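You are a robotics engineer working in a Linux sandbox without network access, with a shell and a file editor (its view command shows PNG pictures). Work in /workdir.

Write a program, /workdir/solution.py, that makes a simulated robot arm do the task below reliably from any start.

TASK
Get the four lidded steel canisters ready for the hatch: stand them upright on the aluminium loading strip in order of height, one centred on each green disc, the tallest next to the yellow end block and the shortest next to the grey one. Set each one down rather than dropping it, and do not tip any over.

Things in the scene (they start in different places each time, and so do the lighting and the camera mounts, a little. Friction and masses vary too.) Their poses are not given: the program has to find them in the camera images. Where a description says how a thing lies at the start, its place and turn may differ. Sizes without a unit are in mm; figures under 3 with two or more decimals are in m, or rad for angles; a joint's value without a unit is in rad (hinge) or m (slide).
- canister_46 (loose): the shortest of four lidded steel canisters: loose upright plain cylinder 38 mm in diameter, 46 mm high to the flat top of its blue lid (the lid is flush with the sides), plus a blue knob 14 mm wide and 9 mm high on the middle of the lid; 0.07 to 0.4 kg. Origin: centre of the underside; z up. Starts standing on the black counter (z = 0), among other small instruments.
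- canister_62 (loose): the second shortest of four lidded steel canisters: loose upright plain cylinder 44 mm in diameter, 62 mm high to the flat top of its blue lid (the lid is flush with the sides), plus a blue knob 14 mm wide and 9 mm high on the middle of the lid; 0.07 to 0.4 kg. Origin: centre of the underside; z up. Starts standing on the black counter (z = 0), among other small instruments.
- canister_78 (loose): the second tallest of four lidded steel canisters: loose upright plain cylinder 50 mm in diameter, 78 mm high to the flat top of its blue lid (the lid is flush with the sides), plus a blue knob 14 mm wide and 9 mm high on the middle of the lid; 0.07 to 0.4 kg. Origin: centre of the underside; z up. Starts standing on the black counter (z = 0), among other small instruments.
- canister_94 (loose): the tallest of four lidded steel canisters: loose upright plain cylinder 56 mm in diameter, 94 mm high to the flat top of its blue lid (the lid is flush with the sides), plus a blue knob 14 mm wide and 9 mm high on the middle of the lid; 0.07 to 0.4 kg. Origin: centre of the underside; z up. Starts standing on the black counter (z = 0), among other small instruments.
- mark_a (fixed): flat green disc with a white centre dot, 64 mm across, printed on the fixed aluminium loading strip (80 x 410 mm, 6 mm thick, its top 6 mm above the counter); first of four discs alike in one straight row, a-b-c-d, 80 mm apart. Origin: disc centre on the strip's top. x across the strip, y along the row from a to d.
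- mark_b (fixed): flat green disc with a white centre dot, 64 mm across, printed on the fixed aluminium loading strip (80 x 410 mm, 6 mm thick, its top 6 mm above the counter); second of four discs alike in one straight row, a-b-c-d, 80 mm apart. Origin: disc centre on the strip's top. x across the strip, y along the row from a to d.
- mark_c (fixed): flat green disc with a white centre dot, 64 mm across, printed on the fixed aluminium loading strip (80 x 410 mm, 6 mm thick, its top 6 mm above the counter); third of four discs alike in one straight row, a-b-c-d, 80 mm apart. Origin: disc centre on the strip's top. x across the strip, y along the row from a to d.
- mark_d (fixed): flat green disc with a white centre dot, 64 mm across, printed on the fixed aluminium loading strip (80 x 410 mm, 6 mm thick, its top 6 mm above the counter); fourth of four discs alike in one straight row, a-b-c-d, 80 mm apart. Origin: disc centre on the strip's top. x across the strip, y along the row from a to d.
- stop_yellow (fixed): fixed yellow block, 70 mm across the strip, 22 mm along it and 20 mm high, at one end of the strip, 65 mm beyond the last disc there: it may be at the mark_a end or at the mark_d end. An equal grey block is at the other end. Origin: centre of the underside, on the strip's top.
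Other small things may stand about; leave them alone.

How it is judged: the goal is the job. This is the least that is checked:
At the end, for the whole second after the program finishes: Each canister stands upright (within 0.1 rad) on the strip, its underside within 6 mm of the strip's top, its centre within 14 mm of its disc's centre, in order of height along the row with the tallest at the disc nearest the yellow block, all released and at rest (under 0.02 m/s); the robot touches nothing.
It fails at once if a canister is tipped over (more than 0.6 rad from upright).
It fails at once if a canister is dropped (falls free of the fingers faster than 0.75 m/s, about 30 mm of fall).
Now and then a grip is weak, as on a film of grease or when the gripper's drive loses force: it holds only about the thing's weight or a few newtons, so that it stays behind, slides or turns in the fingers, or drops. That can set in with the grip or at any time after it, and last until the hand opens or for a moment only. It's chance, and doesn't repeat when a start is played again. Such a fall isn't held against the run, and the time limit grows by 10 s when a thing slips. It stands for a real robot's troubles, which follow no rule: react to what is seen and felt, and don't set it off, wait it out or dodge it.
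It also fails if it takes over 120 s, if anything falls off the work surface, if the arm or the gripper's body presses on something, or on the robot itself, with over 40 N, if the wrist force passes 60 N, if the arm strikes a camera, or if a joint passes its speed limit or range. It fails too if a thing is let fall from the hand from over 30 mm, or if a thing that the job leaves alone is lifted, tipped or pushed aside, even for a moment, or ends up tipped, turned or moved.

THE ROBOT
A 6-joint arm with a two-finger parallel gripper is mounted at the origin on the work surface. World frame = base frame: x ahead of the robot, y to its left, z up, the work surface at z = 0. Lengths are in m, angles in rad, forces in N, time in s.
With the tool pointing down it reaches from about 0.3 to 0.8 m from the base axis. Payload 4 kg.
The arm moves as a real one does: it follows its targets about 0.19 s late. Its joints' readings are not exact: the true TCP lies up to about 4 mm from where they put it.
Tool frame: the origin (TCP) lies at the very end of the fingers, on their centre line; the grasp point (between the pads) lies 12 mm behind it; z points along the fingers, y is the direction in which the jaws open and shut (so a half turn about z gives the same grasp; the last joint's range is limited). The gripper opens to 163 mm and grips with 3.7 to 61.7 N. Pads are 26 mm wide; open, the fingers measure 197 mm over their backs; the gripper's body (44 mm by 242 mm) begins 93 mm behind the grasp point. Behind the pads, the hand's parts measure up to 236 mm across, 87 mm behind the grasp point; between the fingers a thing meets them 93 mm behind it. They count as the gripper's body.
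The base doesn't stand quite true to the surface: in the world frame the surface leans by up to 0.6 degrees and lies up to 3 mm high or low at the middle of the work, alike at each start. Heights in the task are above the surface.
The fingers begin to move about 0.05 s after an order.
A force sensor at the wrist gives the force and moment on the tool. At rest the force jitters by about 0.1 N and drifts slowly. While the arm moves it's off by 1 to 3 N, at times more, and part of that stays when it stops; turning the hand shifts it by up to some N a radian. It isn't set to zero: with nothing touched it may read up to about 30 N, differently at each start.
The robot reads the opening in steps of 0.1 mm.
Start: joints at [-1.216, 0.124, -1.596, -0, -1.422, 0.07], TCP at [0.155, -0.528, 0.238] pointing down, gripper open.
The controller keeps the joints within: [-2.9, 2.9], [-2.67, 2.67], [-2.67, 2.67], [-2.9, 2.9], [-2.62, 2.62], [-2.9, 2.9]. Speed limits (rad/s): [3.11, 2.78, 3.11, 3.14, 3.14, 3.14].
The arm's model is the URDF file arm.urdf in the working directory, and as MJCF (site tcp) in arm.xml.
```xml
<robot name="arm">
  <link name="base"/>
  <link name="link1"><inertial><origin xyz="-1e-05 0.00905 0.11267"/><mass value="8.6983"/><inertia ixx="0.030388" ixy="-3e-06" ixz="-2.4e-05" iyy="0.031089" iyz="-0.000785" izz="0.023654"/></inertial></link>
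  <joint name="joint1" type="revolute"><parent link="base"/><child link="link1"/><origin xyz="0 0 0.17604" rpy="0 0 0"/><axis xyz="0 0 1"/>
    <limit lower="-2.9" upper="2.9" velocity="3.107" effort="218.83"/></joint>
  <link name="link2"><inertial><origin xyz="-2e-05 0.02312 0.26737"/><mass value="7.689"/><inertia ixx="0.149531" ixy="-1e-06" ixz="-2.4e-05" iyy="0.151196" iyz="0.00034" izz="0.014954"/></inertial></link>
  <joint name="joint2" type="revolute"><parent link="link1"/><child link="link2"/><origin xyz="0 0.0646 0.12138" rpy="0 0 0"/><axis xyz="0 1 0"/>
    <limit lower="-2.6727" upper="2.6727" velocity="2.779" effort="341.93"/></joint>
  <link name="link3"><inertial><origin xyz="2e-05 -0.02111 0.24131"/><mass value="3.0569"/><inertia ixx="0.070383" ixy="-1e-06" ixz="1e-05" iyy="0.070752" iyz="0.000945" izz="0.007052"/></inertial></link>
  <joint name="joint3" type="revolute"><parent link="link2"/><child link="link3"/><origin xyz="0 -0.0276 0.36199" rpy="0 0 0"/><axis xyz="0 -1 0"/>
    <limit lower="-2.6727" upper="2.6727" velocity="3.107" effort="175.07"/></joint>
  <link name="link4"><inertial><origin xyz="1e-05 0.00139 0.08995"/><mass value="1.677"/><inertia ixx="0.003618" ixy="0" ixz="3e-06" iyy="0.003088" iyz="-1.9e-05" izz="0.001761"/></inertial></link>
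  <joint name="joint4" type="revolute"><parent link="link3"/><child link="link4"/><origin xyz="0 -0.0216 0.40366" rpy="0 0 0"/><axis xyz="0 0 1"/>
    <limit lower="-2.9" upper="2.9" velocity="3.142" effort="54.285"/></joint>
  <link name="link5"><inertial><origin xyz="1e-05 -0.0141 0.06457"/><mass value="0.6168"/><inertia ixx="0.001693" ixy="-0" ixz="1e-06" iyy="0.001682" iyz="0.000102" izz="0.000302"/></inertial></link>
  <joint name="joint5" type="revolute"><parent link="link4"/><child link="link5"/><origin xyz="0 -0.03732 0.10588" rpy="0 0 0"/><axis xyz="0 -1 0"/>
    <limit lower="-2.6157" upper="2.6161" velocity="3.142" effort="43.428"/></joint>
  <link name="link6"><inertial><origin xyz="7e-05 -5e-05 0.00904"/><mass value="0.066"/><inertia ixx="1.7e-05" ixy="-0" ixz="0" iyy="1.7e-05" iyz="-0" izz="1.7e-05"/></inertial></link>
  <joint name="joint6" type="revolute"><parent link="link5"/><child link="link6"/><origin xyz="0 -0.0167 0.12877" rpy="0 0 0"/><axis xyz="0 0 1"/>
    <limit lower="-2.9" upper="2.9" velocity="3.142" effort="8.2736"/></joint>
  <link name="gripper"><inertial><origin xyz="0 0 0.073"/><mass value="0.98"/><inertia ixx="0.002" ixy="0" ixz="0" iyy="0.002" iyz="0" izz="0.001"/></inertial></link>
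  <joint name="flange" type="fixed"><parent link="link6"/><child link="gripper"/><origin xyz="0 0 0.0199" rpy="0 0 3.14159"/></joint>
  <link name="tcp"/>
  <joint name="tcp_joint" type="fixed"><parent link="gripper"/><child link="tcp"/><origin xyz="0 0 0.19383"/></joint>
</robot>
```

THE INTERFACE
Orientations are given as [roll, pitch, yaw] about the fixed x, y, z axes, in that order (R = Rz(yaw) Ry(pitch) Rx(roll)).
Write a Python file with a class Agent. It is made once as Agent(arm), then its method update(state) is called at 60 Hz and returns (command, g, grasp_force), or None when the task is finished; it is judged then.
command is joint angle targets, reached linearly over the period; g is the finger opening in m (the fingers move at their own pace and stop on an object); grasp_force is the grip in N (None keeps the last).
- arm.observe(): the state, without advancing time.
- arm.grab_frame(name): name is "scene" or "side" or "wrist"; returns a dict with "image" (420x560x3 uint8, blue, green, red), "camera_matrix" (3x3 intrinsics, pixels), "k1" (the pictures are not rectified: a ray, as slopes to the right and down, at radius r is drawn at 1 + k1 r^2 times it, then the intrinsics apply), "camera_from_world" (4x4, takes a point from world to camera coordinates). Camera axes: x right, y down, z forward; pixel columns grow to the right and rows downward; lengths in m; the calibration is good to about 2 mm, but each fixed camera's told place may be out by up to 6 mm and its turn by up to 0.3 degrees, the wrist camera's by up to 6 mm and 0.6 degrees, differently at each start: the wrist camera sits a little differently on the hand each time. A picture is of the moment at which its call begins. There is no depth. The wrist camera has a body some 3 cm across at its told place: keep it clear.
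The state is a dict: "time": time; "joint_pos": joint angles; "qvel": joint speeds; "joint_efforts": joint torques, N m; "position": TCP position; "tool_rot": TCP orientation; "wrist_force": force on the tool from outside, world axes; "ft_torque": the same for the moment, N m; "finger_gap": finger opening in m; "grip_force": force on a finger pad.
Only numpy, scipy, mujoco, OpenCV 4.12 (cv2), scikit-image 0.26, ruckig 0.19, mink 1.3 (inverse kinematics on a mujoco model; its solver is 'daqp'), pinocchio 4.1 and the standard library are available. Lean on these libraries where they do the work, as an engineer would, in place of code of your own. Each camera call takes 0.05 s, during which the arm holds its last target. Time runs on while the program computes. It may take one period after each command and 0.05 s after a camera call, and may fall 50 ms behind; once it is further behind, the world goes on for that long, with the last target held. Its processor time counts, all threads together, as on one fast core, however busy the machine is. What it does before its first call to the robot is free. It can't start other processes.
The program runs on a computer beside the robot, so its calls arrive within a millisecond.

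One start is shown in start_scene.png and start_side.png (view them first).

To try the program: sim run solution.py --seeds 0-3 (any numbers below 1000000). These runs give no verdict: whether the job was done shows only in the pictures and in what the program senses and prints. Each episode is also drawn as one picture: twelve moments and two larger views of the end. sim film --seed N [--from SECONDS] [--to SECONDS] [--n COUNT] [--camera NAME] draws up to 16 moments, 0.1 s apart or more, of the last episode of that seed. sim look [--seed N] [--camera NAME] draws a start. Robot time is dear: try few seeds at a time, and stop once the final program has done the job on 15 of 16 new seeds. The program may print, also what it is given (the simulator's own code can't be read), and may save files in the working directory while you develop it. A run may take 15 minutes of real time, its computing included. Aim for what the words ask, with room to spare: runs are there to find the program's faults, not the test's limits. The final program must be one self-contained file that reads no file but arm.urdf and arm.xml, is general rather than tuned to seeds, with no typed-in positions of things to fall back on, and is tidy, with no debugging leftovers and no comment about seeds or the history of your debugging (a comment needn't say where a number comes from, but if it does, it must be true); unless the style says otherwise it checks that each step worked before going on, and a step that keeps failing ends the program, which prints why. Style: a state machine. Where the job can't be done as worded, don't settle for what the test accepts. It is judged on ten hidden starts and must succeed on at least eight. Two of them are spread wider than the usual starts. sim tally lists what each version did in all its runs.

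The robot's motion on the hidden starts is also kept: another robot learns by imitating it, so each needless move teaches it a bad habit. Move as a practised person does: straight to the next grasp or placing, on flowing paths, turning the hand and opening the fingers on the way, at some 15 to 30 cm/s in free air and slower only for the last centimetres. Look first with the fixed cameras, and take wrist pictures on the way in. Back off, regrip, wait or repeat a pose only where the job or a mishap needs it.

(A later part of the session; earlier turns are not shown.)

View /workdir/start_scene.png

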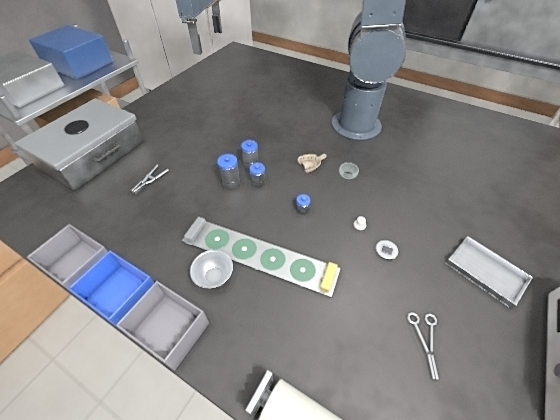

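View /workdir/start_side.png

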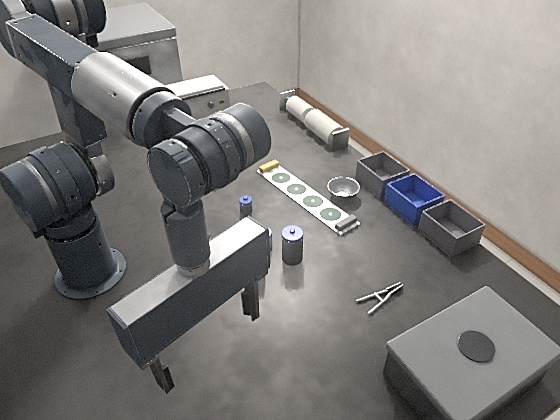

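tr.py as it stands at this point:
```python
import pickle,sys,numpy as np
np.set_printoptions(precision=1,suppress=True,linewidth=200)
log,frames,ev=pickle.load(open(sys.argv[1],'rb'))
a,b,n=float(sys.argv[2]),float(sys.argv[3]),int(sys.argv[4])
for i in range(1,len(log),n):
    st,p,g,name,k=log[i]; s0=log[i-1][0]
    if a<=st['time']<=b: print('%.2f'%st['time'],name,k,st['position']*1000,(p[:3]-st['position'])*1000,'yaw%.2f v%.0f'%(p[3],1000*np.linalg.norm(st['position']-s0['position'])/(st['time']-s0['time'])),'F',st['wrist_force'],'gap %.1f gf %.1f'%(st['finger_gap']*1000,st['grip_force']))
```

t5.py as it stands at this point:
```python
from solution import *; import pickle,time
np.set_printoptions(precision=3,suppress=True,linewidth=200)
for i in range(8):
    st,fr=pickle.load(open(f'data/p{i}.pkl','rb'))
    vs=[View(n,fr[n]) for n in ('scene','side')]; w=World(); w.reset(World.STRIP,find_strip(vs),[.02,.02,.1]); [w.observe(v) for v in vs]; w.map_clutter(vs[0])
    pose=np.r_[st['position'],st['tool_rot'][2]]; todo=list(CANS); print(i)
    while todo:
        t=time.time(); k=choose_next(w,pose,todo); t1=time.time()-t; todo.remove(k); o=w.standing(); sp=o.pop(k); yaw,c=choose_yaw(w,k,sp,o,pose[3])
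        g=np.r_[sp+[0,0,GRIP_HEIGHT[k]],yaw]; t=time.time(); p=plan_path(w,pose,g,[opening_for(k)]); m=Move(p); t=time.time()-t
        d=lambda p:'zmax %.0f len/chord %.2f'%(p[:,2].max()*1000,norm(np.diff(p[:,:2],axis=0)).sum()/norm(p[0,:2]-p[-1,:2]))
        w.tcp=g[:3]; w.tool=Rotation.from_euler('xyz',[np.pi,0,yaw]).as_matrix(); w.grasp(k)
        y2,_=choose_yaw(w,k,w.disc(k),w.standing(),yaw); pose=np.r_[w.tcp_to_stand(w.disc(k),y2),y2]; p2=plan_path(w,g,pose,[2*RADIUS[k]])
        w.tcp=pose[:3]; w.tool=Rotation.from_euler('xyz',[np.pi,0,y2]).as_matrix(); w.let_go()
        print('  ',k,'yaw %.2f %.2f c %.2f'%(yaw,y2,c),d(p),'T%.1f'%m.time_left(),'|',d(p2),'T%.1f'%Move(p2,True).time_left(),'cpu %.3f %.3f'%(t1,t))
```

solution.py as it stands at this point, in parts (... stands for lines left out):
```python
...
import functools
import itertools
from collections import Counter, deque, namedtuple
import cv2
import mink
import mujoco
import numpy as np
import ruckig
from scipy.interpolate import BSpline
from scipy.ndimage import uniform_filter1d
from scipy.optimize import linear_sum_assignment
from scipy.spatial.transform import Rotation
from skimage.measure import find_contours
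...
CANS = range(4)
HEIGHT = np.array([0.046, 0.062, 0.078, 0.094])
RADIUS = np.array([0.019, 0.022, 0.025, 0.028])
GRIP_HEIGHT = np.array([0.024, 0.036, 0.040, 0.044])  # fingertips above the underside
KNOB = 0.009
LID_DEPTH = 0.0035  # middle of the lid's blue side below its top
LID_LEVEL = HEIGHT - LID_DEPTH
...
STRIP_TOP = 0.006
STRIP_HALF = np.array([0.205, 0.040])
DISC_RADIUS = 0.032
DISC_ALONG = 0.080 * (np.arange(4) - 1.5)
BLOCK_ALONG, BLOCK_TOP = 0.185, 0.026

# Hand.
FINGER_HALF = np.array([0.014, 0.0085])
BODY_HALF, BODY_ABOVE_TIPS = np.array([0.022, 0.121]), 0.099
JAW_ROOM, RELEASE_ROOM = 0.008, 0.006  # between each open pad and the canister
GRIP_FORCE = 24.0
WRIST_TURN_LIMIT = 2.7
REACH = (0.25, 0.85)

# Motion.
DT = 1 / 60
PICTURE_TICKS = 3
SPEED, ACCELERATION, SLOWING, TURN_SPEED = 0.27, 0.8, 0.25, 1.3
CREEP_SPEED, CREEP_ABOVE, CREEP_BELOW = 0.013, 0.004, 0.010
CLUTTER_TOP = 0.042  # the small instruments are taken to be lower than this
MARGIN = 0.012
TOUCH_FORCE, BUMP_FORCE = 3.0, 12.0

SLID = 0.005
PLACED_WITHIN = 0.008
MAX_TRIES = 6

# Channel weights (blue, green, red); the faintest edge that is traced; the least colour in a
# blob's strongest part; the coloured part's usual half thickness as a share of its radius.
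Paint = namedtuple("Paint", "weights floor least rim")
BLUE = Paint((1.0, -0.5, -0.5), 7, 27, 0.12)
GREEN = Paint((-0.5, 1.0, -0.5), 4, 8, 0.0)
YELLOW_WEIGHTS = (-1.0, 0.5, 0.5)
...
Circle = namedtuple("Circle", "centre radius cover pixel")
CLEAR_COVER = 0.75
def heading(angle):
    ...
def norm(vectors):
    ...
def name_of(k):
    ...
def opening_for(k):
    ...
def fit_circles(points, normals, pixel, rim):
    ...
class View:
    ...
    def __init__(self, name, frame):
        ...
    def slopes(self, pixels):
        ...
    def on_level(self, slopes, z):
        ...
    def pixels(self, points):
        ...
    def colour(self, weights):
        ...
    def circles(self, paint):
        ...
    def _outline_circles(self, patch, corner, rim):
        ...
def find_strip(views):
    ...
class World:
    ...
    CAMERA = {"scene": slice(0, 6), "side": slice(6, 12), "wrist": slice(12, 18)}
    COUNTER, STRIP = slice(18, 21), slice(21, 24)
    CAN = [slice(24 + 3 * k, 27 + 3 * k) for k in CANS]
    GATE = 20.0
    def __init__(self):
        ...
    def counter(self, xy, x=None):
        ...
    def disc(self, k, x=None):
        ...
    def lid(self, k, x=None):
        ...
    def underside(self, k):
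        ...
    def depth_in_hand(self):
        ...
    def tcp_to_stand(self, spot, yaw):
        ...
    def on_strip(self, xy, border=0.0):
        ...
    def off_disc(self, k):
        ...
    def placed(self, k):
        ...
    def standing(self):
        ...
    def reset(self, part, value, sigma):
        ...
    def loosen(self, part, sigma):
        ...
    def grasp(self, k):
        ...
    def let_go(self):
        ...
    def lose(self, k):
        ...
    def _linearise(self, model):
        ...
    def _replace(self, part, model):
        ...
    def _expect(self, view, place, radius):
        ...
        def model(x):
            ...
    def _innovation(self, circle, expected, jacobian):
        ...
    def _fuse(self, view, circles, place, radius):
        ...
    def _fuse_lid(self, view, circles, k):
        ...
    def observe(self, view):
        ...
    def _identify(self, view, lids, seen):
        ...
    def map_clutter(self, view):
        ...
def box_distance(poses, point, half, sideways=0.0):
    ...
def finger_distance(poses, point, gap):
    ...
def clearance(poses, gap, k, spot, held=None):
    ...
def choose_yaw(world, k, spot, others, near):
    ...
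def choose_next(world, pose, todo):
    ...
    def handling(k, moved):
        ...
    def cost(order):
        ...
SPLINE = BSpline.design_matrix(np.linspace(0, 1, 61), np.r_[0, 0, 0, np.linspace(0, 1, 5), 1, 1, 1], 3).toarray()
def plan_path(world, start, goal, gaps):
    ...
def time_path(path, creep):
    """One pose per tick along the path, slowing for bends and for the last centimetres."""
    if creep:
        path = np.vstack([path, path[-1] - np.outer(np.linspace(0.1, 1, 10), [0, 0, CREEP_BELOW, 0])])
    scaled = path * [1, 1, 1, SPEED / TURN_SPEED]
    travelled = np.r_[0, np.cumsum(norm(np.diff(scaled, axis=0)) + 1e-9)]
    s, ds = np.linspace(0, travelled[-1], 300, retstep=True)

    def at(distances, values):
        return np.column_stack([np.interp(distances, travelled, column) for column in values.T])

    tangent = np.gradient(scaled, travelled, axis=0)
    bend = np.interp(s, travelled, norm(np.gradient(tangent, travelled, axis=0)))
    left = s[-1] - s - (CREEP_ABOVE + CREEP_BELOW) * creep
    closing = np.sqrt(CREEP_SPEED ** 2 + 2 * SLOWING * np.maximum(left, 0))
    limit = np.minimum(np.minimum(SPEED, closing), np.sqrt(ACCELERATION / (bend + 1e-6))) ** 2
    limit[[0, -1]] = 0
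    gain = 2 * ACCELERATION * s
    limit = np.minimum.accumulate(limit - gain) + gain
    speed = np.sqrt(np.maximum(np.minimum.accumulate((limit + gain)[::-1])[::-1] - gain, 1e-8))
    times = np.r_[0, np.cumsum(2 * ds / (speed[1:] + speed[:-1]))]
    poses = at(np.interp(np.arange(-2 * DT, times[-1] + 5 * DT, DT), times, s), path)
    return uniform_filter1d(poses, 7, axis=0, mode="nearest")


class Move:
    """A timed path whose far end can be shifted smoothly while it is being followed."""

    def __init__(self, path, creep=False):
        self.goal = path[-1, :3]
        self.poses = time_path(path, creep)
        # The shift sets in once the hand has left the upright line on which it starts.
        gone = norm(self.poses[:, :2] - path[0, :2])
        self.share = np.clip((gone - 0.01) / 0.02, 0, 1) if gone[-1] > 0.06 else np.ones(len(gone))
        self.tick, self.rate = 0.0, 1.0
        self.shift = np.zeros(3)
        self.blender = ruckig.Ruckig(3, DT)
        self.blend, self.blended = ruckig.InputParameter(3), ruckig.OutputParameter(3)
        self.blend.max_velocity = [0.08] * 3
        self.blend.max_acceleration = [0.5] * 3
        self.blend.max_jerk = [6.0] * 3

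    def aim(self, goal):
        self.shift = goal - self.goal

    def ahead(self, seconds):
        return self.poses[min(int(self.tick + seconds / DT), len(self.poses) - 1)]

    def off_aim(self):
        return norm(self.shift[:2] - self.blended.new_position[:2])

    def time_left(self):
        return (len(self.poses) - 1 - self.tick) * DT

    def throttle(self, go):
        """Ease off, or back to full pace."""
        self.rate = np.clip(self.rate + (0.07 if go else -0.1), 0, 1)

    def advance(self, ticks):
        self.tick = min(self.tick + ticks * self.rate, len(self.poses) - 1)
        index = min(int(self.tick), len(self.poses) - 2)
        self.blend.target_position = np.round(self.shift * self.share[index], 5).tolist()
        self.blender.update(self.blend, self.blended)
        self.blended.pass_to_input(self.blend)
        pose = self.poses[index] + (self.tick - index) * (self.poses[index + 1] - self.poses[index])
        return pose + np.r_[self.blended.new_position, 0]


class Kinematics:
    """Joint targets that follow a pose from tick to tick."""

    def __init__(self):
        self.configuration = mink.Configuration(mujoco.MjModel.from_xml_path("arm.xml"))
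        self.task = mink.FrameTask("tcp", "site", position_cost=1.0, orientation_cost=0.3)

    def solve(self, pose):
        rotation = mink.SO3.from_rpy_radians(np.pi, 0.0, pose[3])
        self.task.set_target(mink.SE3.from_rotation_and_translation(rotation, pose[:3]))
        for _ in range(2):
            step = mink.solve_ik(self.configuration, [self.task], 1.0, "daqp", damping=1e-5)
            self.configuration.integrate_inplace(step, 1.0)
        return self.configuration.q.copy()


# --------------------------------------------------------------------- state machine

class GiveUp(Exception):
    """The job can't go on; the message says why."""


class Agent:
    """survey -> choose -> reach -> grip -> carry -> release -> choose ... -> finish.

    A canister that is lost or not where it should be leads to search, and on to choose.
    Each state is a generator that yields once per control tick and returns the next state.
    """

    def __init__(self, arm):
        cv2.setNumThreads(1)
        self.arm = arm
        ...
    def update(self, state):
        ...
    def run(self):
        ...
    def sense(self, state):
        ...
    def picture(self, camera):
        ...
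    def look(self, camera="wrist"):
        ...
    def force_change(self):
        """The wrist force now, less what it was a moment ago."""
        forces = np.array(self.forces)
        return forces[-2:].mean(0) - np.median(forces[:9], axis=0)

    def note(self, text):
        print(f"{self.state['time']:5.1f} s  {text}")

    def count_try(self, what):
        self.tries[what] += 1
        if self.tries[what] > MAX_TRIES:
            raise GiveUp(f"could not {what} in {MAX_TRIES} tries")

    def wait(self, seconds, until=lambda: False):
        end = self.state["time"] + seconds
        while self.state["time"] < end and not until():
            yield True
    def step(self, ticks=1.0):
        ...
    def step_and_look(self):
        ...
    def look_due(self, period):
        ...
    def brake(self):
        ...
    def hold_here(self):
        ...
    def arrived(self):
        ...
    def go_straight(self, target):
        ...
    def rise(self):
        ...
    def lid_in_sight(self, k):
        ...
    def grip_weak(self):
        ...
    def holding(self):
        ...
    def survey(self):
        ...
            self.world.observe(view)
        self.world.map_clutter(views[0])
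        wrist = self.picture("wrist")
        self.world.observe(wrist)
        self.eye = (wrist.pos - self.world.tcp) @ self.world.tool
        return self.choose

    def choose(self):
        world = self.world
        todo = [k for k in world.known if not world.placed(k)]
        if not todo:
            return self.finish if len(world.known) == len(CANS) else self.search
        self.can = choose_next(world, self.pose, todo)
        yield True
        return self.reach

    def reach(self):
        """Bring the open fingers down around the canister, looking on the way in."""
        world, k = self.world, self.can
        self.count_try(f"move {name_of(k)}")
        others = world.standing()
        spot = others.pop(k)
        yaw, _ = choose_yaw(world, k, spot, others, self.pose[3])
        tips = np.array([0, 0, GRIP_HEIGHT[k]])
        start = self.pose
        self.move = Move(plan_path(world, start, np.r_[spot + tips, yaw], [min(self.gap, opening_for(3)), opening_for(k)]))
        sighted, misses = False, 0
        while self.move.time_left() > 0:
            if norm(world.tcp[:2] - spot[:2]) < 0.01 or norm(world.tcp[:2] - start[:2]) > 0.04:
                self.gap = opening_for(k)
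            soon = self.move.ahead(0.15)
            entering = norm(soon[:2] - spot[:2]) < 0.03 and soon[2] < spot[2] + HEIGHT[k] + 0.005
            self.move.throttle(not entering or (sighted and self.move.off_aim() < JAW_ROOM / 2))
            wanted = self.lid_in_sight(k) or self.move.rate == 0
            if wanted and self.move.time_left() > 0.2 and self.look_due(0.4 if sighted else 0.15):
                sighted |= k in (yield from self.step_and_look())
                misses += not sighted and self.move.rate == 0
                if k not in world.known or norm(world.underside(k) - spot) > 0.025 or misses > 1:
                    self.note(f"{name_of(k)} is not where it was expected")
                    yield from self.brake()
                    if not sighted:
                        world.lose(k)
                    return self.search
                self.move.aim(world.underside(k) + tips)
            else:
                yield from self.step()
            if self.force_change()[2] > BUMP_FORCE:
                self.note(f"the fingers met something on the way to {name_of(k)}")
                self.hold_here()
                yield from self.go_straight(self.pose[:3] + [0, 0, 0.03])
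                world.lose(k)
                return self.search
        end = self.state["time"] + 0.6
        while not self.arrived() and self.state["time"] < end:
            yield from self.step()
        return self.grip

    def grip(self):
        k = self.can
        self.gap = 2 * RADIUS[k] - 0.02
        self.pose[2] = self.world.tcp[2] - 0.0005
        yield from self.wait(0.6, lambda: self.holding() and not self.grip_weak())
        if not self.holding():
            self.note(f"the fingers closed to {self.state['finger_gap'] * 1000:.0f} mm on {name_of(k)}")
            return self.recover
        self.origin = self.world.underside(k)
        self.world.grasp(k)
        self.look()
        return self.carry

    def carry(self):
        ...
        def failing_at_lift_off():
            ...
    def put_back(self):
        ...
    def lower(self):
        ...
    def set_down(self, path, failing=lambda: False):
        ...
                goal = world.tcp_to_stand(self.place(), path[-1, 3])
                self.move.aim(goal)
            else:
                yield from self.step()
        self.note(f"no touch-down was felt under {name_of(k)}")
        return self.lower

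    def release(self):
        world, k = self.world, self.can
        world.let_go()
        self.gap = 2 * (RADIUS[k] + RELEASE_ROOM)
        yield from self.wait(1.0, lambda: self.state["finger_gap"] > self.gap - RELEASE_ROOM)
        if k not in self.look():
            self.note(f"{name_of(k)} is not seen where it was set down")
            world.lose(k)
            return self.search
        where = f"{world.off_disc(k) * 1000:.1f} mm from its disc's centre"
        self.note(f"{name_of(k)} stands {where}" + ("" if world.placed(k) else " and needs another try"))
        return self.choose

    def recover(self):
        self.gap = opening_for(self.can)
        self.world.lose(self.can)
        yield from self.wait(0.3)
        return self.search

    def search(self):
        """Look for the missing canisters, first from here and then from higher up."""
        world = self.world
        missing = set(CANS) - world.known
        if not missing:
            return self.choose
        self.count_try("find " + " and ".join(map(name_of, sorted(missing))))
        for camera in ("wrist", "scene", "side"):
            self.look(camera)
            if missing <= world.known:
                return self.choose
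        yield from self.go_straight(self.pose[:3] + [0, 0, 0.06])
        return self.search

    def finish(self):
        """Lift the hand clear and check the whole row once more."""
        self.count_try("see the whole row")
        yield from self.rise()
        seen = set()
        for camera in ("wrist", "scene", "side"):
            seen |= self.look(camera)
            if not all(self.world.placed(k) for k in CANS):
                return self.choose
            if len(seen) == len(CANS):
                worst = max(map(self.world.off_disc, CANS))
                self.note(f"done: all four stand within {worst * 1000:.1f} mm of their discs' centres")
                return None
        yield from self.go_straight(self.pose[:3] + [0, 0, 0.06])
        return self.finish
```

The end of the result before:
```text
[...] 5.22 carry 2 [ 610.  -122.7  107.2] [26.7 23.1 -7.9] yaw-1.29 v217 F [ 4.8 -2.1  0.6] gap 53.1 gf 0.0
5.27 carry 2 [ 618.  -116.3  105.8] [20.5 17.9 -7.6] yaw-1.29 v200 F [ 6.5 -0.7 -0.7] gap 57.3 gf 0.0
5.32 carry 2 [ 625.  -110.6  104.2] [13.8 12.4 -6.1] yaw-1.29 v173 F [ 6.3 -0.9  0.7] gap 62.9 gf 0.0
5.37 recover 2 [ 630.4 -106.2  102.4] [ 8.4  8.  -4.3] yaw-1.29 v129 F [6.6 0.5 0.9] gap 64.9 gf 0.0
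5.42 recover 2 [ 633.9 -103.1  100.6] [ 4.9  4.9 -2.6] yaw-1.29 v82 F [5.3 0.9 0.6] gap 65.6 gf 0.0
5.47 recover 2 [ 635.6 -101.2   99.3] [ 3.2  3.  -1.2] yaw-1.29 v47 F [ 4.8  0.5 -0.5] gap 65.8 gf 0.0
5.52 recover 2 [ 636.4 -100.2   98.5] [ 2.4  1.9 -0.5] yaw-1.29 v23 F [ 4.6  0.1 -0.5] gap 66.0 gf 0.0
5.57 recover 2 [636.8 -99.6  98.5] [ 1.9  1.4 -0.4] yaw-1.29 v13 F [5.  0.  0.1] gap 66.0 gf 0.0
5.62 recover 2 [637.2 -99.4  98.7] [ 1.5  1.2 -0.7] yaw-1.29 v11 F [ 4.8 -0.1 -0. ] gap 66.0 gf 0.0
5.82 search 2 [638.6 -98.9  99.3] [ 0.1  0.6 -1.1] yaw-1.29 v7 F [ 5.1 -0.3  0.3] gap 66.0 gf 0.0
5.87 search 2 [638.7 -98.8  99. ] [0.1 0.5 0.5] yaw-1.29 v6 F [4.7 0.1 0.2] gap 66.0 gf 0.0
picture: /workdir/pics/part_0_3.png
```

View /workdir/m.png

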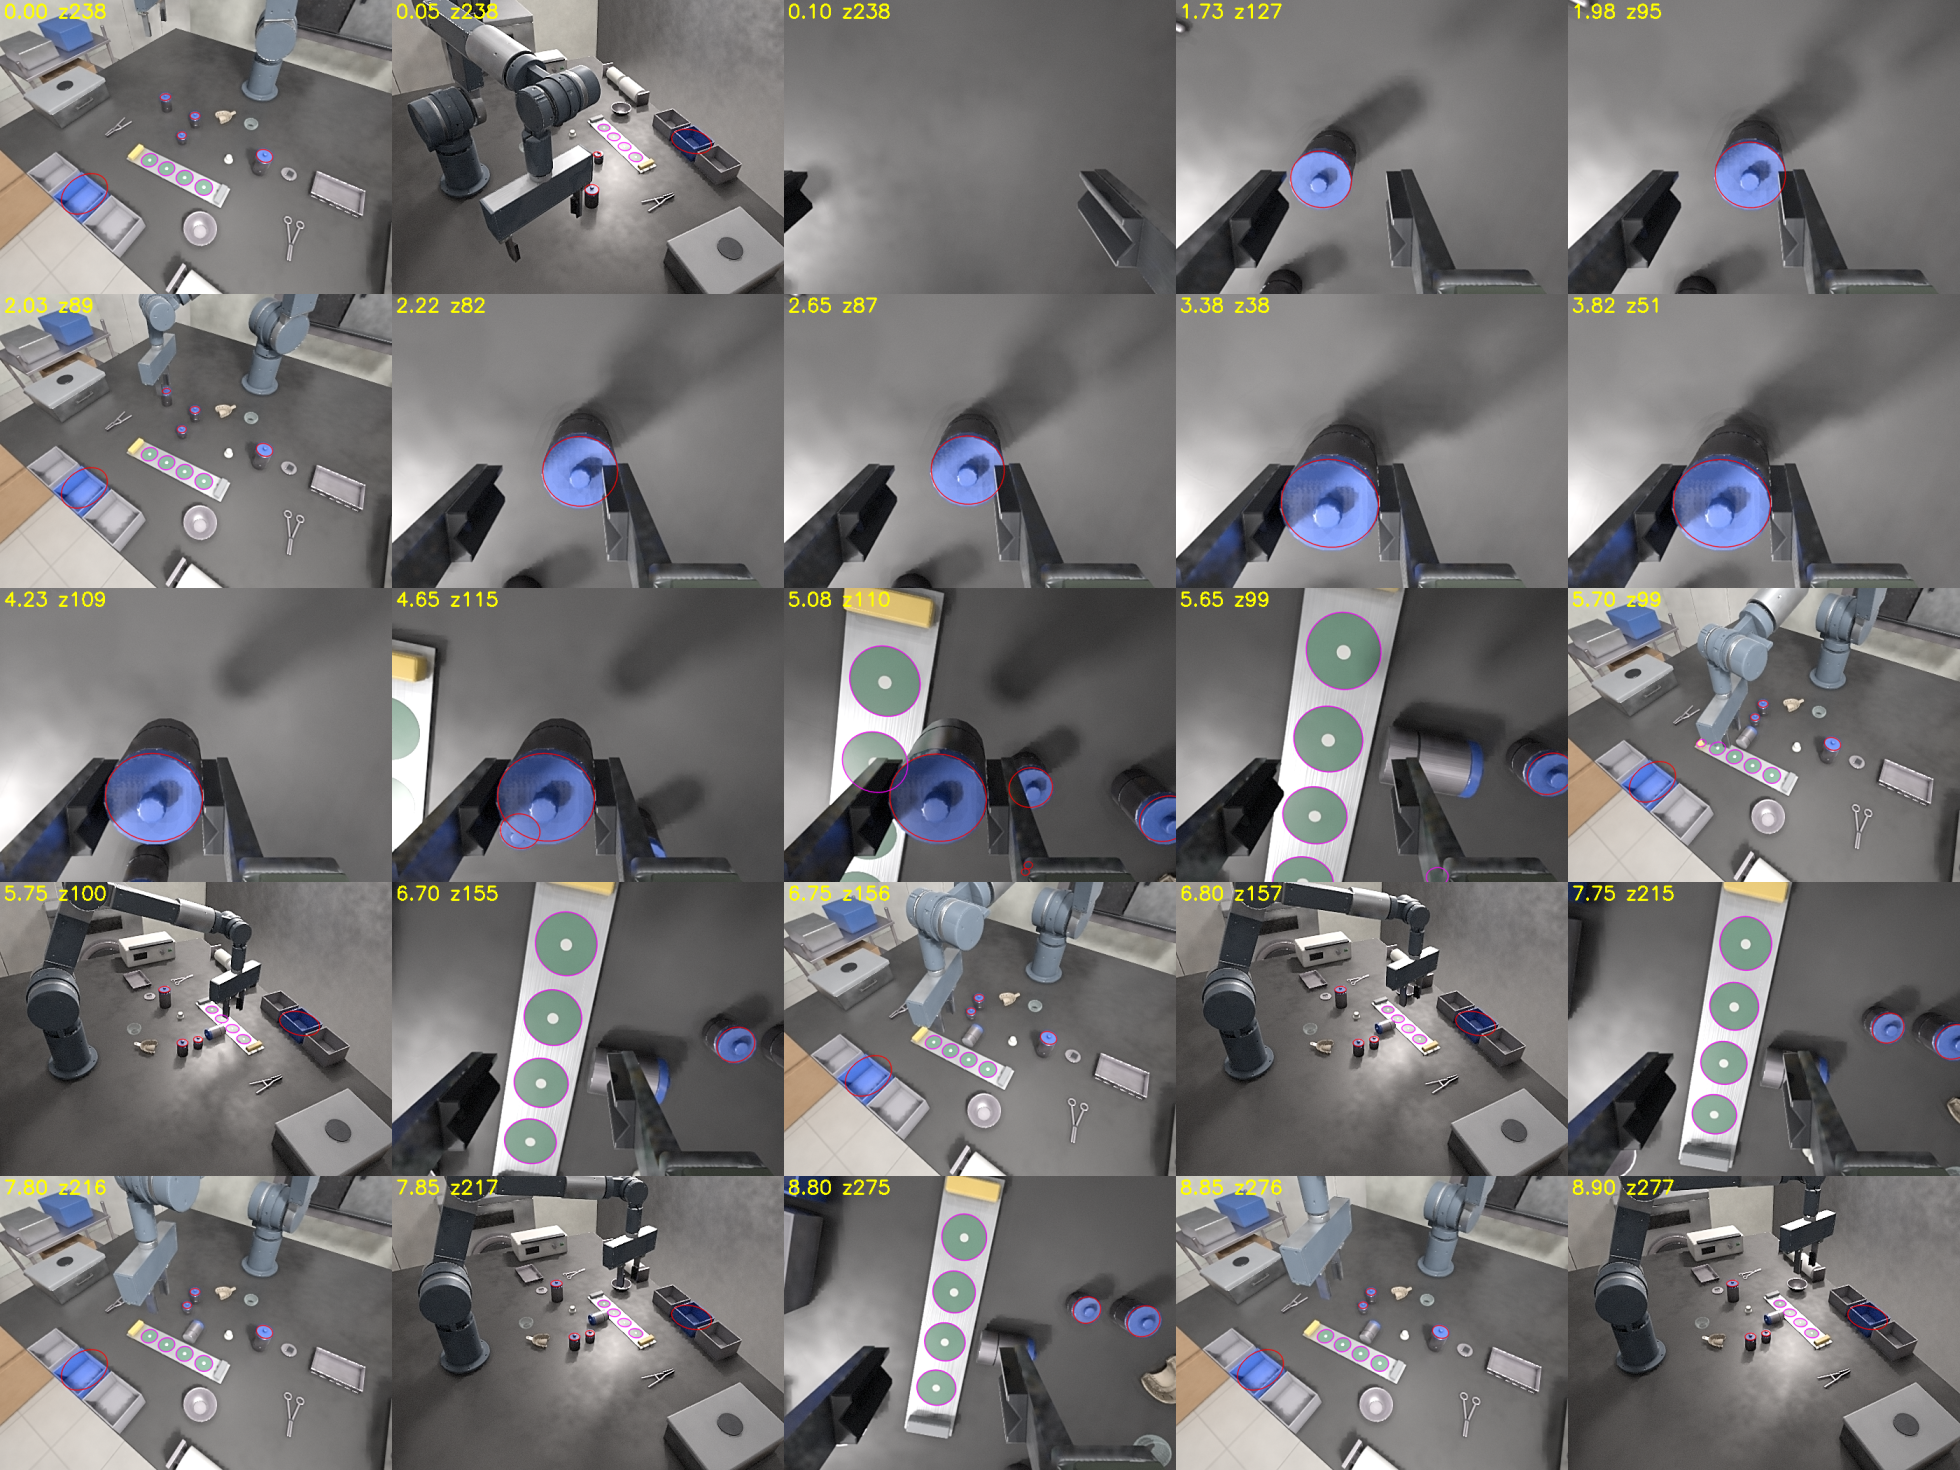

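```bash
cd /workdir; python - <<'E'
import pickle,glob,numpy as np
for fn in sorted(glob.glob('runs/*'))[:20]:
    log,fr,ev=pickle.load(open(fn,'rb')); on=False
    top=max(l[0]['grip_force'] for l in log)
    for i,(st,p,g,n,k) in enumerate(log):
        if n=='carry' and log[i-1][3]=='grip': t0=st['time']; nom=st['grip_force']
        weak=n=='carry' and 0<st['grip_force']<.85*nom
        if weak and not on: print(fn,k,'after %.2f'%(st['time']-t0),'z',round(st['position'][2]*1000),round(log[i+5][0]['grip_force'],1))
        on=weak
E
python - <<'E'
s=open('/workdir/solution.py').read()
def rep(a,b):
    global s
    assert s.count(a)==1,(s.count(a),a)
    s=s.replace(a,b)
rep('''        world = self.world
        todo = [k for k in world.known if not world.placed(k)]
        if not todo:
            return self.finish if len(world.known) == len(CANS) else self.search
        self.can = choose_next(world, self.pose, todo)
''','''        world = self.world
        missing = set(CANS) - world.known
        if missing:  # it may have been hidden behind one that has since been moved
            self.look("scene")
        todo = [k for k in world.known if not world.placed(k)]
        if not todo:
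            self.can = min(missing, default=None)
            return self.search if missing else self.finish
        self.can = choose_next(world, self.pose, todo)
''')
a=s.index("    def search(self):"); b=s.index("    def finish(self):")
s=s[:a]+'''    def search(self):
        """Look for the lost canister, first from here and then from higher up."""
        cameras = ["wrist", "scene", "side"]
        while cameras and self.can not in self.world.known:
            self.look(cameras.pop(0))
        if self.can in self.world.known:
            return self.choose
        self.count_try(f"find {name_of(self.can)} standing upright", limit=3)
        yield from self.go_straight(self.pose[:3] + [0, 0, 0.06])
        return self.search

'''+s[b:]
rep('''    def count_try(self, what):
        self.tries[what] += 1
        if self.tries[what] > MAX_TRIES:
            raise GiveUp(f"could not {what} in {MAX_TRIES} tries")''','''    def count_try(self, what, limit=MAX_TRIES):
        self.tries[what] += 1
        if self.tries[what] > limit:
            raise GiveUp(f"could not {what} in {limit} tries")''')
rep('''        self.count_try("see the whole row")
''','''        self.count_try("see the whole row", limit=4)
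''')
open('/workdir/solution.py','w').write(s)
E
sed -i 's/if d<(0.14,0.035)\[self.drops\]/if d<(0.24,0.02)[self.drops]/' inj1.txt; cat solution.py wrap.txt inj1.txt > dev_inject.py; sim run dev_inject.py --seeds 3
```

```text
runs/r002.pkl 3 after 0.18 z 43 7.7
runs/r005.pkl 3 after 0.17 z 40 14.5
runs/r011.pkl 1 after 0.20 z 31 4.7
runs/r013.pkl 0 after 0.20 z 24 11.5
runs/r013.pkl 1 after 2.08 z 71 11.8
runs/r015.pkl 1 after 0.75 z 94 24.1
runs/r017.pkl 3 after 0.18 z 41 19.4
seed 3: ran (10.32 s)
  peaks (forces smoothed over 0.04 s; joint_speed as a share of its limit): {'wrist_N': 3.25, 'joint_speed': 0.16}
  printed:
      1.9 s  canister_62 is not where it was expected
    inject drop 5.0167 2
      5.2 s  canister_78 has slipped out of the fingers
    Giving up: could not find canister_78 standing upright in 3 tries
    /workdir/runs/r021.pkl [-1.8  1.3  1.1  3.9  3.  -7.3 -2.2  9.4  3.3]
seed 3 drawn, picture: /workdir/pics/film_31_3.png
1 run
```

```bash
cd /workdir; python tr.py runs/r013.pkl 19.5 20.8 4; python tr.py runs/r015.pkl 20.9 21.8 3 | cut -c1-200; sed -i 's/until=-1$/until=-10/' inj1.txt; cat solution.py wrap.txt inj1.txt > dev_inject.py; sim run dev_inject.py --seeds 3
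```

```text
19.52 carry 1 [607.   74.5 115.7] [ 20.6  32.2 -10.5] yaw-1.29 v233 F [ 4.3 -0.5  3.8] gap 43.5 gf 24.0
19.58 carry 1 [615.2  86.3 113.4] [ 16.1  25.7 -15.3] yaw-1.29 v212 F [4.6 2.6 4.8] gap 43.5 gf 24.0
19.70 carry 1 [625.2 102.3 105.6] [  9.1  14.  -23.7] yaw-1.29 v153 F [3.1 4.4 5.6] gap 43.5 gf 24.0
19.77 carry 1 [629.1 108.3  98.7] [  5.9   8.5 -25.1] yaw-1.29 v147 F [3.  4.5 4.7] gap 43.5 gf 24.0
19.83 carry 1 [631.6 112.1  90.2] [  3.6   5.  -24.3] yaw-1.29 v144 F [4.5 4.1 4. ] gap 43.5 gf 24.0
19.90 carry 1 [632.8 114.2  81.5] [  2.5   3.1 -22.1] yaw-1.29 v129 F [4.5 3.2 3.5] gap 43.5 gf 24.0
19.97 carry 1 [634.4 115.4  74.2] [  0.9   1.9 -20.2] yaw-1.29 v105 F [5.  3.6 3.8] gap 43.5 gf 24.0
20.03 carry 1 [636.  116.3  67.9] [ -0.7   1.  -19.6] yaw-1.29 v96 F [3.6 2.9 4.4] gap 43.8 gf 12.8
20.15 carry 1 [636.3 116.8  57.4] [ -1.    0.3 -12.6] yaw-1.29 v86 F [5.  2.1 4.7] gap 43.5 gf 24.1
20.22 carry 1 [635.7 116.9  52.5] [-0.4 -0.3 -9. ] yaw-1.29 v69 F [4.1 1.9 5.2] gap 43.5 gf 24.0
20.28 carry 1 [635.4 116.9  48.7] [-0.1 -0.4 -6.2] yaw-1.29 v51 F [4.1 1.7 5.1] gap 43.5 gf 24.0
20.35 carry 1 [635.3 116.8  46.2] [-0.  -0.3 -4.6] yaw-1.29 v32 F [4.4 2.3 5.2] gap 43.5 gf 24.0
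20.42 carry 1 [635.4 116.9  44.7] [-0.1 -0.4 -3.9] yaw-1.29 v17 F [4.9 2.4 5.7] gap 43.5 gf 24.0
20.48 carry 1 [635.6 116.9  43.6] [-0.2 -0.4 -3.6] yaw-1.29 v15 F [4.8 2.8 5.7] gap 43.5 gf 24.0
20.55 release 1 [635.7 116.9  43. ] [-0.4 -0.4  1. ] yaw-1.29 v6 F [ 1.6  2.8 19.7] gap 43.5 gf 24.0
20.62 release 1 [635.5 116.9  42.4] [-0.2 -0.4  1.6] yaw-1.29 v25 F [3.4 1.6 3.7] gap 45.8 gf 0.0
20.73 reach 3 [635.5 116.8  42.5] [-0.2 -0.4  1.7] yaw-1.29 v0 F [4.1 2.3 5.4] gap 58.3 gf 0.0
20.80 reach 3 [635.5 116.9  42.5] [-0.2 -0.4  3.1] yaw-1.29 v6 F [4.4 2.3 6. ] gap 59.5 gf 0.0
20.92 carry 1 [362.7 250.9  30.8] [-0.  -0.1  8.1] yaw-1.20 v10 F [ 0.7 -2.6 -0.9] gap 43.5 gf 24.0
20.97 carry 1 [362.6 250.8  31.4] [ 0.1  0.  13.9] yaw-1.20 v20 F [ 0.5 -1.9 -0.3] gap 43.5 gf 24.0
21.02 carry 1 [361.8 250.1  32.7] [ 1.1  0.6 20.8] yaw-1.20 v43 F [ 0.5 -2.  -1.2] gap 43.5 gf 24.0
21.07 carry 1 [360.6 249.   35.3] [ 2.7  1.  28.3] yaw-1.20 v68 F [ 0.5 -2.2 -1. ] gap 43.5 gf 24.0
21.12 carry 1 [359.8 248.2  39.7] [ 5.3 -0.4 38.8] yaw-1.20 v105 F [-0.4 -3.1 -1.4] gap 43.5 gf 24.0
21.22 carry 1 [360.8 247.9  55.3] [ 7.7 -4.6 34.2] yaw-1.20 v186 F [ 1.9 -1.2 -1.4] gap 43.5 gf 24.0
21.27 carry 1 [362.7 247.8  64.6] [ 9.5 -9.3 30.3] yaw-1.20 v187 F [ 1.7 -0.7 -1.2] gap 43.5 gf 24.0
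21.32 carry 1 [364.7 246.8  73.5] [ 12.4 -14.8  25.8] yaw-1.20 v180 F [ 2.1 -1.8 -0.4] gap 43.5 gf 24.0
21.37 carry 1 [367.3 244.5  81.4] [ 16.3 -20.9  21.3] yaw-1.20 v170 F [ 0.5 -1.  -0. ] gap 43.5 gf 24.0
21.42 carry 1 [370.6 240.8  88.2] [ 20.6 -27.   17.3] yaw-1.20 v170 F [ 1.5 -0.8 -1. ] gap 43.5 gf 24.0
21.47 carry 1 [375.  235.5  93.8] [ 24.4 -32.2  13.8] yaw-1.20 v183 F [-0.5 -1.2 -0.2] gap 43.6 gf 19.6
21.52 carry 1 [380.3 228.6  98.2] [ 27.3 -35.9  10.9] yaw-1.20 v202 F [ 0.3 -0.7  0.4] gap 43.8 gf 13.1
21.62 carry 1 [394.  211.2 104.9] [ 30.6 -39.3   6.2] yaw-1.20 v241 F [ 0.9 -0.7 -0.4] gap 43.5 gf 24.0
21.67 carry 1 [401.7 201.8 107.7] [ 31.5 -40.2   4.4] yaw-1.20 v248 F [ 0.6 -2.4  0.3] gap 43.5 gf 24.0
21.72 carry 1 [409.6 192.1 109.8] [ 32.4 -40.6   3.4] yaw-1.20 v257 F [ 1.9 -1.7  0.9] gap 43.5 gf 24.0
21.77 carry 1 [417.7 182.  111.5] [ 33.2 -40.6   2.6] yaw-1.20 v261 F [ 1.2 -1.2  0.3] gap 43.5 gf 24.0
seed 3: ran (31.93 s, 0.08 s of it while the program computed)
  peaks (forces smoothed over 0.04 s; joint_speed as a share of its limit): {'wrist_N': 16.63, 'joint_speed': 0.25}
  printed:
      1.9 s  canister_62 is not where it was expected
      3.6 s  the grip on canister_78 is failing
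      4.1 s  canister_78 stands 346.8 mm from its disc's centre and needs another try
    inject drop 6.1333 2
      6.3 s  canister_78 has slipped out of the fingers
     11.1 s  canister_46 stands 0.3 mm from its disc's centre
    inject drop 16.1167 3
     16.2 s  canister_94 has slipped out of the fingers
     19.1 s  canister_94 stands 0.3 mm from its disc's centre
     23.8 s  canister_78 stands 0.6 mm from its disc's centre
     29.4 s  canister_62 stands 0.4 mm from its disc's centre
     30.5 s  done: all four stand within 1.7 mm of their discs' centres
    /workdir/runs/r022.pkl [-1.9  0.8 -0.5  4.9  4.1 -4.7 -1.8 11.9  0.2]
seed 3 drawn, picture: /workdir/pics/film_32_3.png
1 run
```

```bash
cd /workdir; python - <<'E'
s=open('/workdir/solution.py').read()
def rep(a,b):
    global s
    assert s.count(a)==1,(s.count(a),a)
    s=s.replace(a,b)
rep("GRIP_FORCE = 24.0","GRIP_FORCE = 20.0")
rep("WRIST_TURN_LIMIT = 2.7","WRIST_TURN_LIMIT = 2.55  # rad between the hand's yaw and its bearing from the base")
rep('''        self.move = Move(plan_path(world, start, np.r_[spot + tips, yaw], [min(self.gap, opening_for(3)), opening_for(k)]))
''','''        # The fingers change their opening on the way; from wide open, long before it matters.
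        gaps = [min(self.gap, opening_for(CANS[-1])), opening_for(k)]
        self.move = Move(plan_path(world, start, np.r_[spot + tips, yaw], gaps))
''')
rep('''    A canister that is lost or not where it should be leads to search, and on to choose.
''','''    Mishaps: a grip that fails at lift-off leads to put_back, a touch-down that is not felt
    to lower, a canister that has left the fingers to recover, one that is not seen to search.
''')
rep('''    def grip(self):
''','''    def grip(self):
        """Close the fingers; the gap must match the canister's diameter."""
''')
rep('''    def release(self):
''','''    def release(self):
        """Open the fingers and see where the canister stands."""
''')
rep('''    def recover(self):
''','''    def recover(self):
        """The fingers are not on the canister: open them and let it come to rest."""
''')
rep('''    def choose(self):
''','''    def choose(self):
        """Pick the next canister that is not yet on its disc."""
''')
rep("SLID = 0.005\n","SLID = 0.005  # a canister this much lower in the fingers has slipped\n")
rep("CREEP_SPEED, CREEP_ABOVE, CREEP_BELOW = 0.013, 0.004, 0.010","CREEP_SPEED, CREEP_ABOVE, CREEP_BELOW = 0.013, 0.004, 0.010  # around the expected touch-down")
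rep("REACH = (0.25, 0.85)","REACH = (0.25, 0.85)  # lids are looked for within this ring around the base")
rep("MARGIN = 0.012","MARGIN = 0.012  # kept between the hand or its load and other things")
open('/workdir/solution.py','w').write(s)
E
python - <<'E'
import sys; sys.path.insert(0,'/workdir')
from solution import *
p=np.array([.5,0,.03,-1.3])
for q,c in ((p,False),(p,True),(p+[0,0,.002,0],False),(p+[0,0,0,.3],False),(p-[0,0,.004,0],True)):
    m=Move(np.linspace(p,q,20),c); print(m.time_left(),np.isfinite(m.poses).all(),m.poses[-1],m.advance(1))
E
python t5.py | awk '{print $3,$4,$6,$8,$10,$14,$16}' | paste - - - - - | head -8; awk 'length>118' solution.py; python -m pyflakes solution.py; sed -n '/^class Agent/,$p' solution.py
```

```text
0.11666666666666667 True [ 0.5   0.    0.03 -1.3 ] [ 0.5   0.    0.03 -1.3 ]
0.9 True [ 0.5   0.    0.02 -1.3 ] [ 0.5         0.          0.02993693 -1.3       ]
0.21666666666666667 True [ 0.5    0.     0.032 -1.3  ] [ 0.5         0.          0.03008006 -1.3       ]
0.8833333333333333 True [ 0.5   0.    0.03 -1.  ] [ 0.5         0.          0.03       -1.29958481]
1.2 True [ 0.5    0.     0.016 -1.3  ] [ 0.5         0.          0.02993704 -1.3       ]
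      	-1.29 -1.29 0.01 238 1.00 137 1.01	-1.29 -1.29 0.09 97 1.08 98 1.00	-1.29 -1.29 0.04 112 1.00 109 1.04	-1.29 -1.29 0.01 132 1.00 137 1.00
      	-1.29 -1.29 0.00 238 1.00 98 1.17	-1.29 -1.29 0.00 113 1.00 99 1.00	-1.29 -1.29 0.01 133 1.00 115 1.00	-1.29 -1.29 0.00 152 1.00 118 1.00
      	-1.29 -1.29 0.00 238 1.00 114 1.00	-1.29 -1.29 0.00 152 1.00 118 1.00	-1.29 -1.29 0.01 125 1.00 119 1.17	-1.29 -1.29 0.00 102 1.00 87 1.00
      	-1.29 -1.29 0.00 238 1.00 113 1.00	-1.29 -1.29 0.00 118 1.00 98 1.00	-1.29 -1.29 0.00 149 1.00 126 1.09	-1.29 -1.29 0.00 139 1.00 109 1.00
      	-1.29 -1.29 0.01 238 1.00 115 1.00	-0.76 -0.76 0.06 96 1.01 98 1.00	-0.76 -0.94 0.02 113 1.00 110 1.02	-0.94 -0.94 0.02 151 1.00 118 1.04
      	-1.29 -1.29 0.01 238 1.00 119 1.00	-1.02 -0.94 0.03 96 1.03 99 1.00	-0.94 -0.94 0.02 131 1.00 115 1.00	-0.94 -1.02 0.02 153 1.00 107 1.00
      	-1.29 -1.29 0.00 238 1.00 127 1.00	-1.20 -1.20 0.09 98 1.37 99 1.00	-1.20 -1.20 0.00 131 1.00 115 1.00	-1.20 -1.20 0.03 122 1.00 111 1.04
      	-1.29 -1.29 0.00 238 1.00 87 1.00	-1.29 -1.29 0.00 130 1.00 115 1.00	-1.29 -1.29 0.00 152 1.00 118 1.00	-1.29 -1.29 0.00 140 1.00 110 1.00
class Agent:
    """survey -> choose -> reach -> grip -> carry -> release -> choose ... -> finish.

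    Mishaps: a grip that fails at lift-off leads to put_back, a touch-down that is not felt
    to lower, a canister that has left the fingers to recover, one that is not seen to search.
    Each state is a generator that yields once per control tick and returns the next state.
    """

    def __init__(self, arm):
        cv2.setNumThreads(1)
        self.arm = arm
        self.kinematics = Kinematics()
        self.world = World()
        self.state = None
        self.pose = self.gap = self.move = None  # what is being ordered
        self.eye = None  # the wrist camera's place in the tool frame
        self.can = None  # the canister being dealt with
        self.origin = None  # where it was picked up
        self.place = None  # gives where it is to be set down
        self.forces = deque(maxlen=18)
        self.last_look = 0.0
        self.tries = Counter()
        self.machine = self.run()

    def update(self, state):
        self.sense(state)
        self.forces.append(state["wrist_force"])
        if not next(self.machine, False):
            return None
        return self.kinematics.solve(self.pose), self.gap, GRIP_FORCE

    def run(self):
        self.kinematics.configuration.update(self.state["joint_pos"])
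        self.pose = np.r_[self.state["position"], self.state["tool_rot"][2]]
        self.gap = self.state["finger_gap"]
        step = self.survey
        try:
            while step:
                step = yield from step()
        except GiveUp as reason:
            print(f"Giving up: {reason}")

    # Sensing and moving.

    def sense(self, state):
        self.state = state
        self.world.tcp = np.asarray(state["position"])
        self.world.tool = Rotation.from_euler("xyz", state["tool_rot"]).as_matrix()

    def picture(self, camera):
        self.sense(self.arm.observe())
        self.last_look = self.state["time"]
        return View(camera, self.arm.grab_frame(camera))

    def look(self, camera="wrist"):
        return self.world.observe(self.picture(camera))

    def force_change(self):
        """The wrist force now, less what it was a moment ago."""
        forces = np.array(self.forces)
        return forces[-2:].mean(0) - np.median(forces[:9], axis=0)

    def note(self, text):
        print(f"{self.state['time']:5.1f} s  {text}")

    def count_try(self, what, limit=MAX_TRIES):
        self.tries[what] += 1
        if self.tries[what] > limit:
            raise GiveUp(f"could not {what} in {limit} tries")

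    def wait(self, seconds, until=lambda: False):
        end = self.state["time"] + seconds
        while self.state["time"] < end and not until():
            yield True

    def step(self, ticks=1.0):
        self.pose = self.move.advance(ticks)
        yield True

    def step_and_look(self):
        """A wrist picture on the move: the target leads into the pause and out of it."""
        yield from self.step(1 + PICTURE_TICKS / 2)
        seen = self.look()
        yield from self.step(1 + PICTURE_TICKS / 2)
        return seen

    def look_due(self, period):
        return self.state["time"] - self.last_look > period

    def brake(self):
        while self.move.rate > 0:
            self.move.throttle(False)
            yield from self.step()

    def hold_here(self):
        self.pose = np.r_[self.world.tcp, self.pose[3]]

    def arrived(self):
        return norm(self.world.tcp - self.pose[:3]) < 0.003

    def go_straight(self, target):
        self.move = Move(np.linspace(self.pose, np.r_[target, self.pose[3]], 20))
        while self.move.time_left() > 0:
            yield from self.step()
        yield from self.wait(0.5, self.arrived)

    def rise(self):
        """Straight up until the fingertips are above every canister."""
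        height = self.world.counter(self.pose[:2]) + STRIP_TOP + HEIGHT[-1] + KNOB + MARGIN
        if self.pose[2] < height - 0.005:
            yield from self.go_straight(np.r_[self.pose[:2], height])

    def lid_in_sight(self, k):
        """Whether the wrist camera should see most of the lid, between or ahead of the fingers."""
        ray = (self.world.lid(k) - self.world.tcp) @ self.world.tool - self.eye
        x, y, _ = self.eye - ray * self.eye[2] / ray[2]
        between = abs(y) < self.state["finger_gap"] / 2 - 0.006 and x > -0.025
        return (between or x > 0.022) and x < 0.09 and abs(y - self.eye[1]) < 0.09

    def grip_weak(self):
        return self.state["grip_force"] < 0.6 * GRIP_FORCE

    def holding(self):
        return abs(self.state["finger_gap"] - 2 * RADIUS[self.can]) < 0.003

    # States.

    def survey(self):
        """Find the strip, the canisters and the clutter with the fixed cameras."""
        self.count_try("find the strip")
        views = [self.picture("scene"), self.picture("side")]
        strip = find_strip(views)
        if strip is None:
            yield from self.wait(0.2)
            return self.survey
        self.world.reset(World.STRIP, strip, [0.02, 0.02, 0.1])
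        for view in views:
            self.world.observe(view)
        self.world.map_clutter(views[0])
        wrist = self.picture("wrist")
        self.world.observe(wrist)
        self.eye = (wrist.pos - self.world.tcp) @ self.world.tool
        return self.choose

    def choose(self):
        """Pick the next canister that is not yet on its disc."""
        world = self.world
        missing = set(CANS) - world.known
        if missing:  # it may have been hidden behind one that has since been moved
            self.look("scene")
        todo = [k for k in world.known if not world.placed(k)]
        if not todo:
            self.can = min(missing, default=None)
            return self.search if missing else self.finish
        self.can = choose_next(world, self.pose, todo)
        yield True
        return self.reach

    def reach(self):
        """Bring the open fingers down around the canister, looking on the way in."""
        world, k = self.world, self.can
        self.count_try(f"move {name_of(k)}")
        others = world.standing()
        spot = others.pop(k)
        yaw, _ = choose_yaw(world, k, spot, others, self.pose[3])
        tips = np.array([0, 0, GRIP_HEIGHT[k]])
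        start = self.pose
        # The fingers change their opening on the way; from wide open, long before it matters.
        gaps = [min(self.gap, opening_for(CANS[-1])), opening_for(k)]
        self.move = Move(plan_path(world, start, np.r_[spot + tips, yaw], gaps))
        sighted, misses = False, 0
        while self.move.time_left() > 0:
            if norm(world.tcp[:2] - spot[:2]) < 0.01 or norm(world.tcp[:2] - start[:2]) > 0.04:
                self.gap = opening_for(k)
            soon = self.move.ahead(0.15)
            entering = norm(soon[:2] - spot[:2]) < 0.03 and soon[2] < spot[2] + HEIGHT[k] + 0.005
            self.move.throttle(not entering or (sighted and self.move.off_aim() < JAW_ROOM / 2))
            wanted = self.lid_in_sight(k) or self.move.rate == 0
            if wanted and self.move.time_left() > 0.2 and self.look_due(0.4 if sighted else 0.15):
                sighted |= k in (yield from self.step_and_look())
                misses += not sighted and self.move.rate == 0
                if k not in world.known or norm(world.underside(k) - spot) > 0.025 or misses > 1:
                    self.note(f"{name_of(k)} is not where it was expected")
                    yield from self.brake()
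                    if not sighted:
                        world.lose(k)
                    return self.search
                self.move.aim(world.underside(k) + tips)
            else:
                yield from self.step()
            if self.force_change()[2] > BUMP_FORCE:
                self.note(f"the fingers met something on the way to {name_of(k)}")
                self.hold_here()
                yield from self.go_straight(self.pose[:3] + [0, 0, 0.03])
                world.lose(k)
                return self.search
        end = self.state["time"] + 0.6
        while not self.arrived() and self.state["time"] < end:
            yield from self.step()
        return self.grip

    def grip(self):
        """Close the fingers; the gap must match the canister's diameter."""
        k = self.can
        self.gap = 2 * RADIUS[k] - 0.02
        self.pose[2] = self.world.tcp[2] - 0.0005
        yield from self.wait(0.6, lambda: self.holding() and not self.grip_weak())
        if not self.holding():
            self.note(f"the fingers closed to {self.state['finger_gap'] * 1000:.0f} mm on {name_of(k)}")
            return self.recover
        self.origin = self.world.underside(k)
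        self.world.grasp(k)
        self.look()
        return self.carry

    def carry(self):
        """Take the canister to its disc, watching how it sits in the fingers."""
        world, k = self.world, self.can
        self.place = functools.partial(world.disc, k)
        yaw, _ = choose_yaw(world, k, self.place(), world.standing(), self.pose[3])
        path = plan_path(world, self.pose, np.r_[world.tcp_to_stand(self.place(), yaw), yaw], [2 * RADIUS[k]])
        seated = world.depth_in_hand()

        def failing_at_lift_off():
            slipping = self.grip_weak() or world.depth_in_hand() - seated > SLID
            return slipping and norm(world.tcp[:2] - self.origin[:2]) < 0.02 < norm(world.tcp - path[-1, :3])

        return (yield from self.set_down(path, failing_at_lift_off))

    def put_back(self):
        """The grip is failing at lift-off: stand the canister where it was, to grip afresh."""
        self.note(f"the grip on {name_of(self.can)} is failing")
        self.place = lambda: self.origin
        yield from self.brake()
        yield from self.wait(0.4, self.arrived)
        return self.lower

    def lower(self):
        """No touch has been felt: see whether the canister still hangs, and if so go on down."""
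        world, k = self.world, self.can
        if not self.holding():
            return self.recover
        self.look()
        if world.underside(k)[2] - self.place()[2] < 0.003:
            return self.release
        self.count_try(f"set {name_of(k)} down")
        goal = np.r_[world.tcp_to_stand(self.place(), self.pose[3]), self.pose[3]]
        return (yield from self.set_down(np.linspace(self.pose, goal, 20)))

    def set_down(self, path, failing=lambda: False):
        """Follow the path until the canister is felt to stand; returns the next state."""
        world, k = self.world, self.can
        self.move = Move(path, creep=True)
        goal = path[-1, :3]
        while self.move.time_left() > 0:
            height, away = world.tcp[2] - goal[2], norm(world.tcp[:2] - goal[:2])
            if not self.holding():
                self.note(f"{name_of(k)} has slipped out of the fingers")
                self.gap = opening_for(k)
                yield from self.brake()
                return self.recover
            if failing():
                return self.put_back
            if away < 0.02 and self.pose[2] < world.tcp[2] - 0.001:
                if self.force_change()[2] > (TOUCH_FORCE if height < 0.01 else BUMP_FORCE):
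                    self.pose[2] = world.tcp[2] + 0.001
                    return self.release
                if self.grip_weak() and height < -0.002:  # too weak to pass the touch on
                    self.hold_here()
                    break
            if (height > 0.02 or away > 0.02) and self.look_due(0.4):
                yield from self.step_and_look()
                goal = world.tcp_to_stand(self.place(), path[-1, 3])
                self.move.aim(goal)
            else:
                yield from self.step()
        self.note(f"no touch-down was felt under {name_of(k)}")
        return self.lower

    def release(self):
        """Open the fingers and see where the canister stands."""
        world, k = self.world, self.can
        world.let_go()
        self.gap = 2 * (RADIUS[k] + RELEASE_ROOM)
        yield from self.wait(1.0, lambda: self.state["finger_gap"] > self.gap - RELEASE_ROOM)
        if k not in self.look():
            self.note(f"{name_of(k)} is not seen where it was set down")
            world.lose(k)
            return self.search
        where = f"{world.off_disc(k) * 1000:.1f} mm from its disc's centre"
        self.note(f"{name_of(k)} stands {where}" + ("" if world.placed(k) else " and needs another try"))
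        return self.choose

    def recover(self):
        """The fingers are not on the canister: open them and let it come to rest."""
        self.gap = opening_for(self.can)
        self.world.lose(self.can)
        yield from self.wait(0.3)
        return self.search

    def search(self):
        """Look for the lost canister, first from here and then from higher up."""
        cameras = ["wrist", "scene", "side"]
        while cameras and self.can not in self.world.known:
            self.look(cameras.pop(0))
        if self.can in self.world.known:
            return self.choose
        self.count_try(f"find {name_of(self.can)} standing upright", limit=3)
        yield from self.go_straight(self.pose[:3] + [0, 0, 0.06])
        return self.search

    def finish(self):
        """Lift the hand clear and check the whole row once more."""
        self.count_try("see the whole row", limit=4)
        yield from self.rise()
        seen = set()
        for camera in ("wrist", "scene", "side"):
            seen |= self.look(camera)
            if not all(self.world.placed(k) for k in CANS):
                return self.choose
            if len(seen) == len(CANS):
                worst = max(map(self.world.off_disc, CANS))
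                self.note(f"done: all four stand within {worst * 1000:.1f} mm of their discs' centres")
                return None
        yield from self.go_straight(self.pose[:3] + [0, 0, 0.06])
        return self.finish
```

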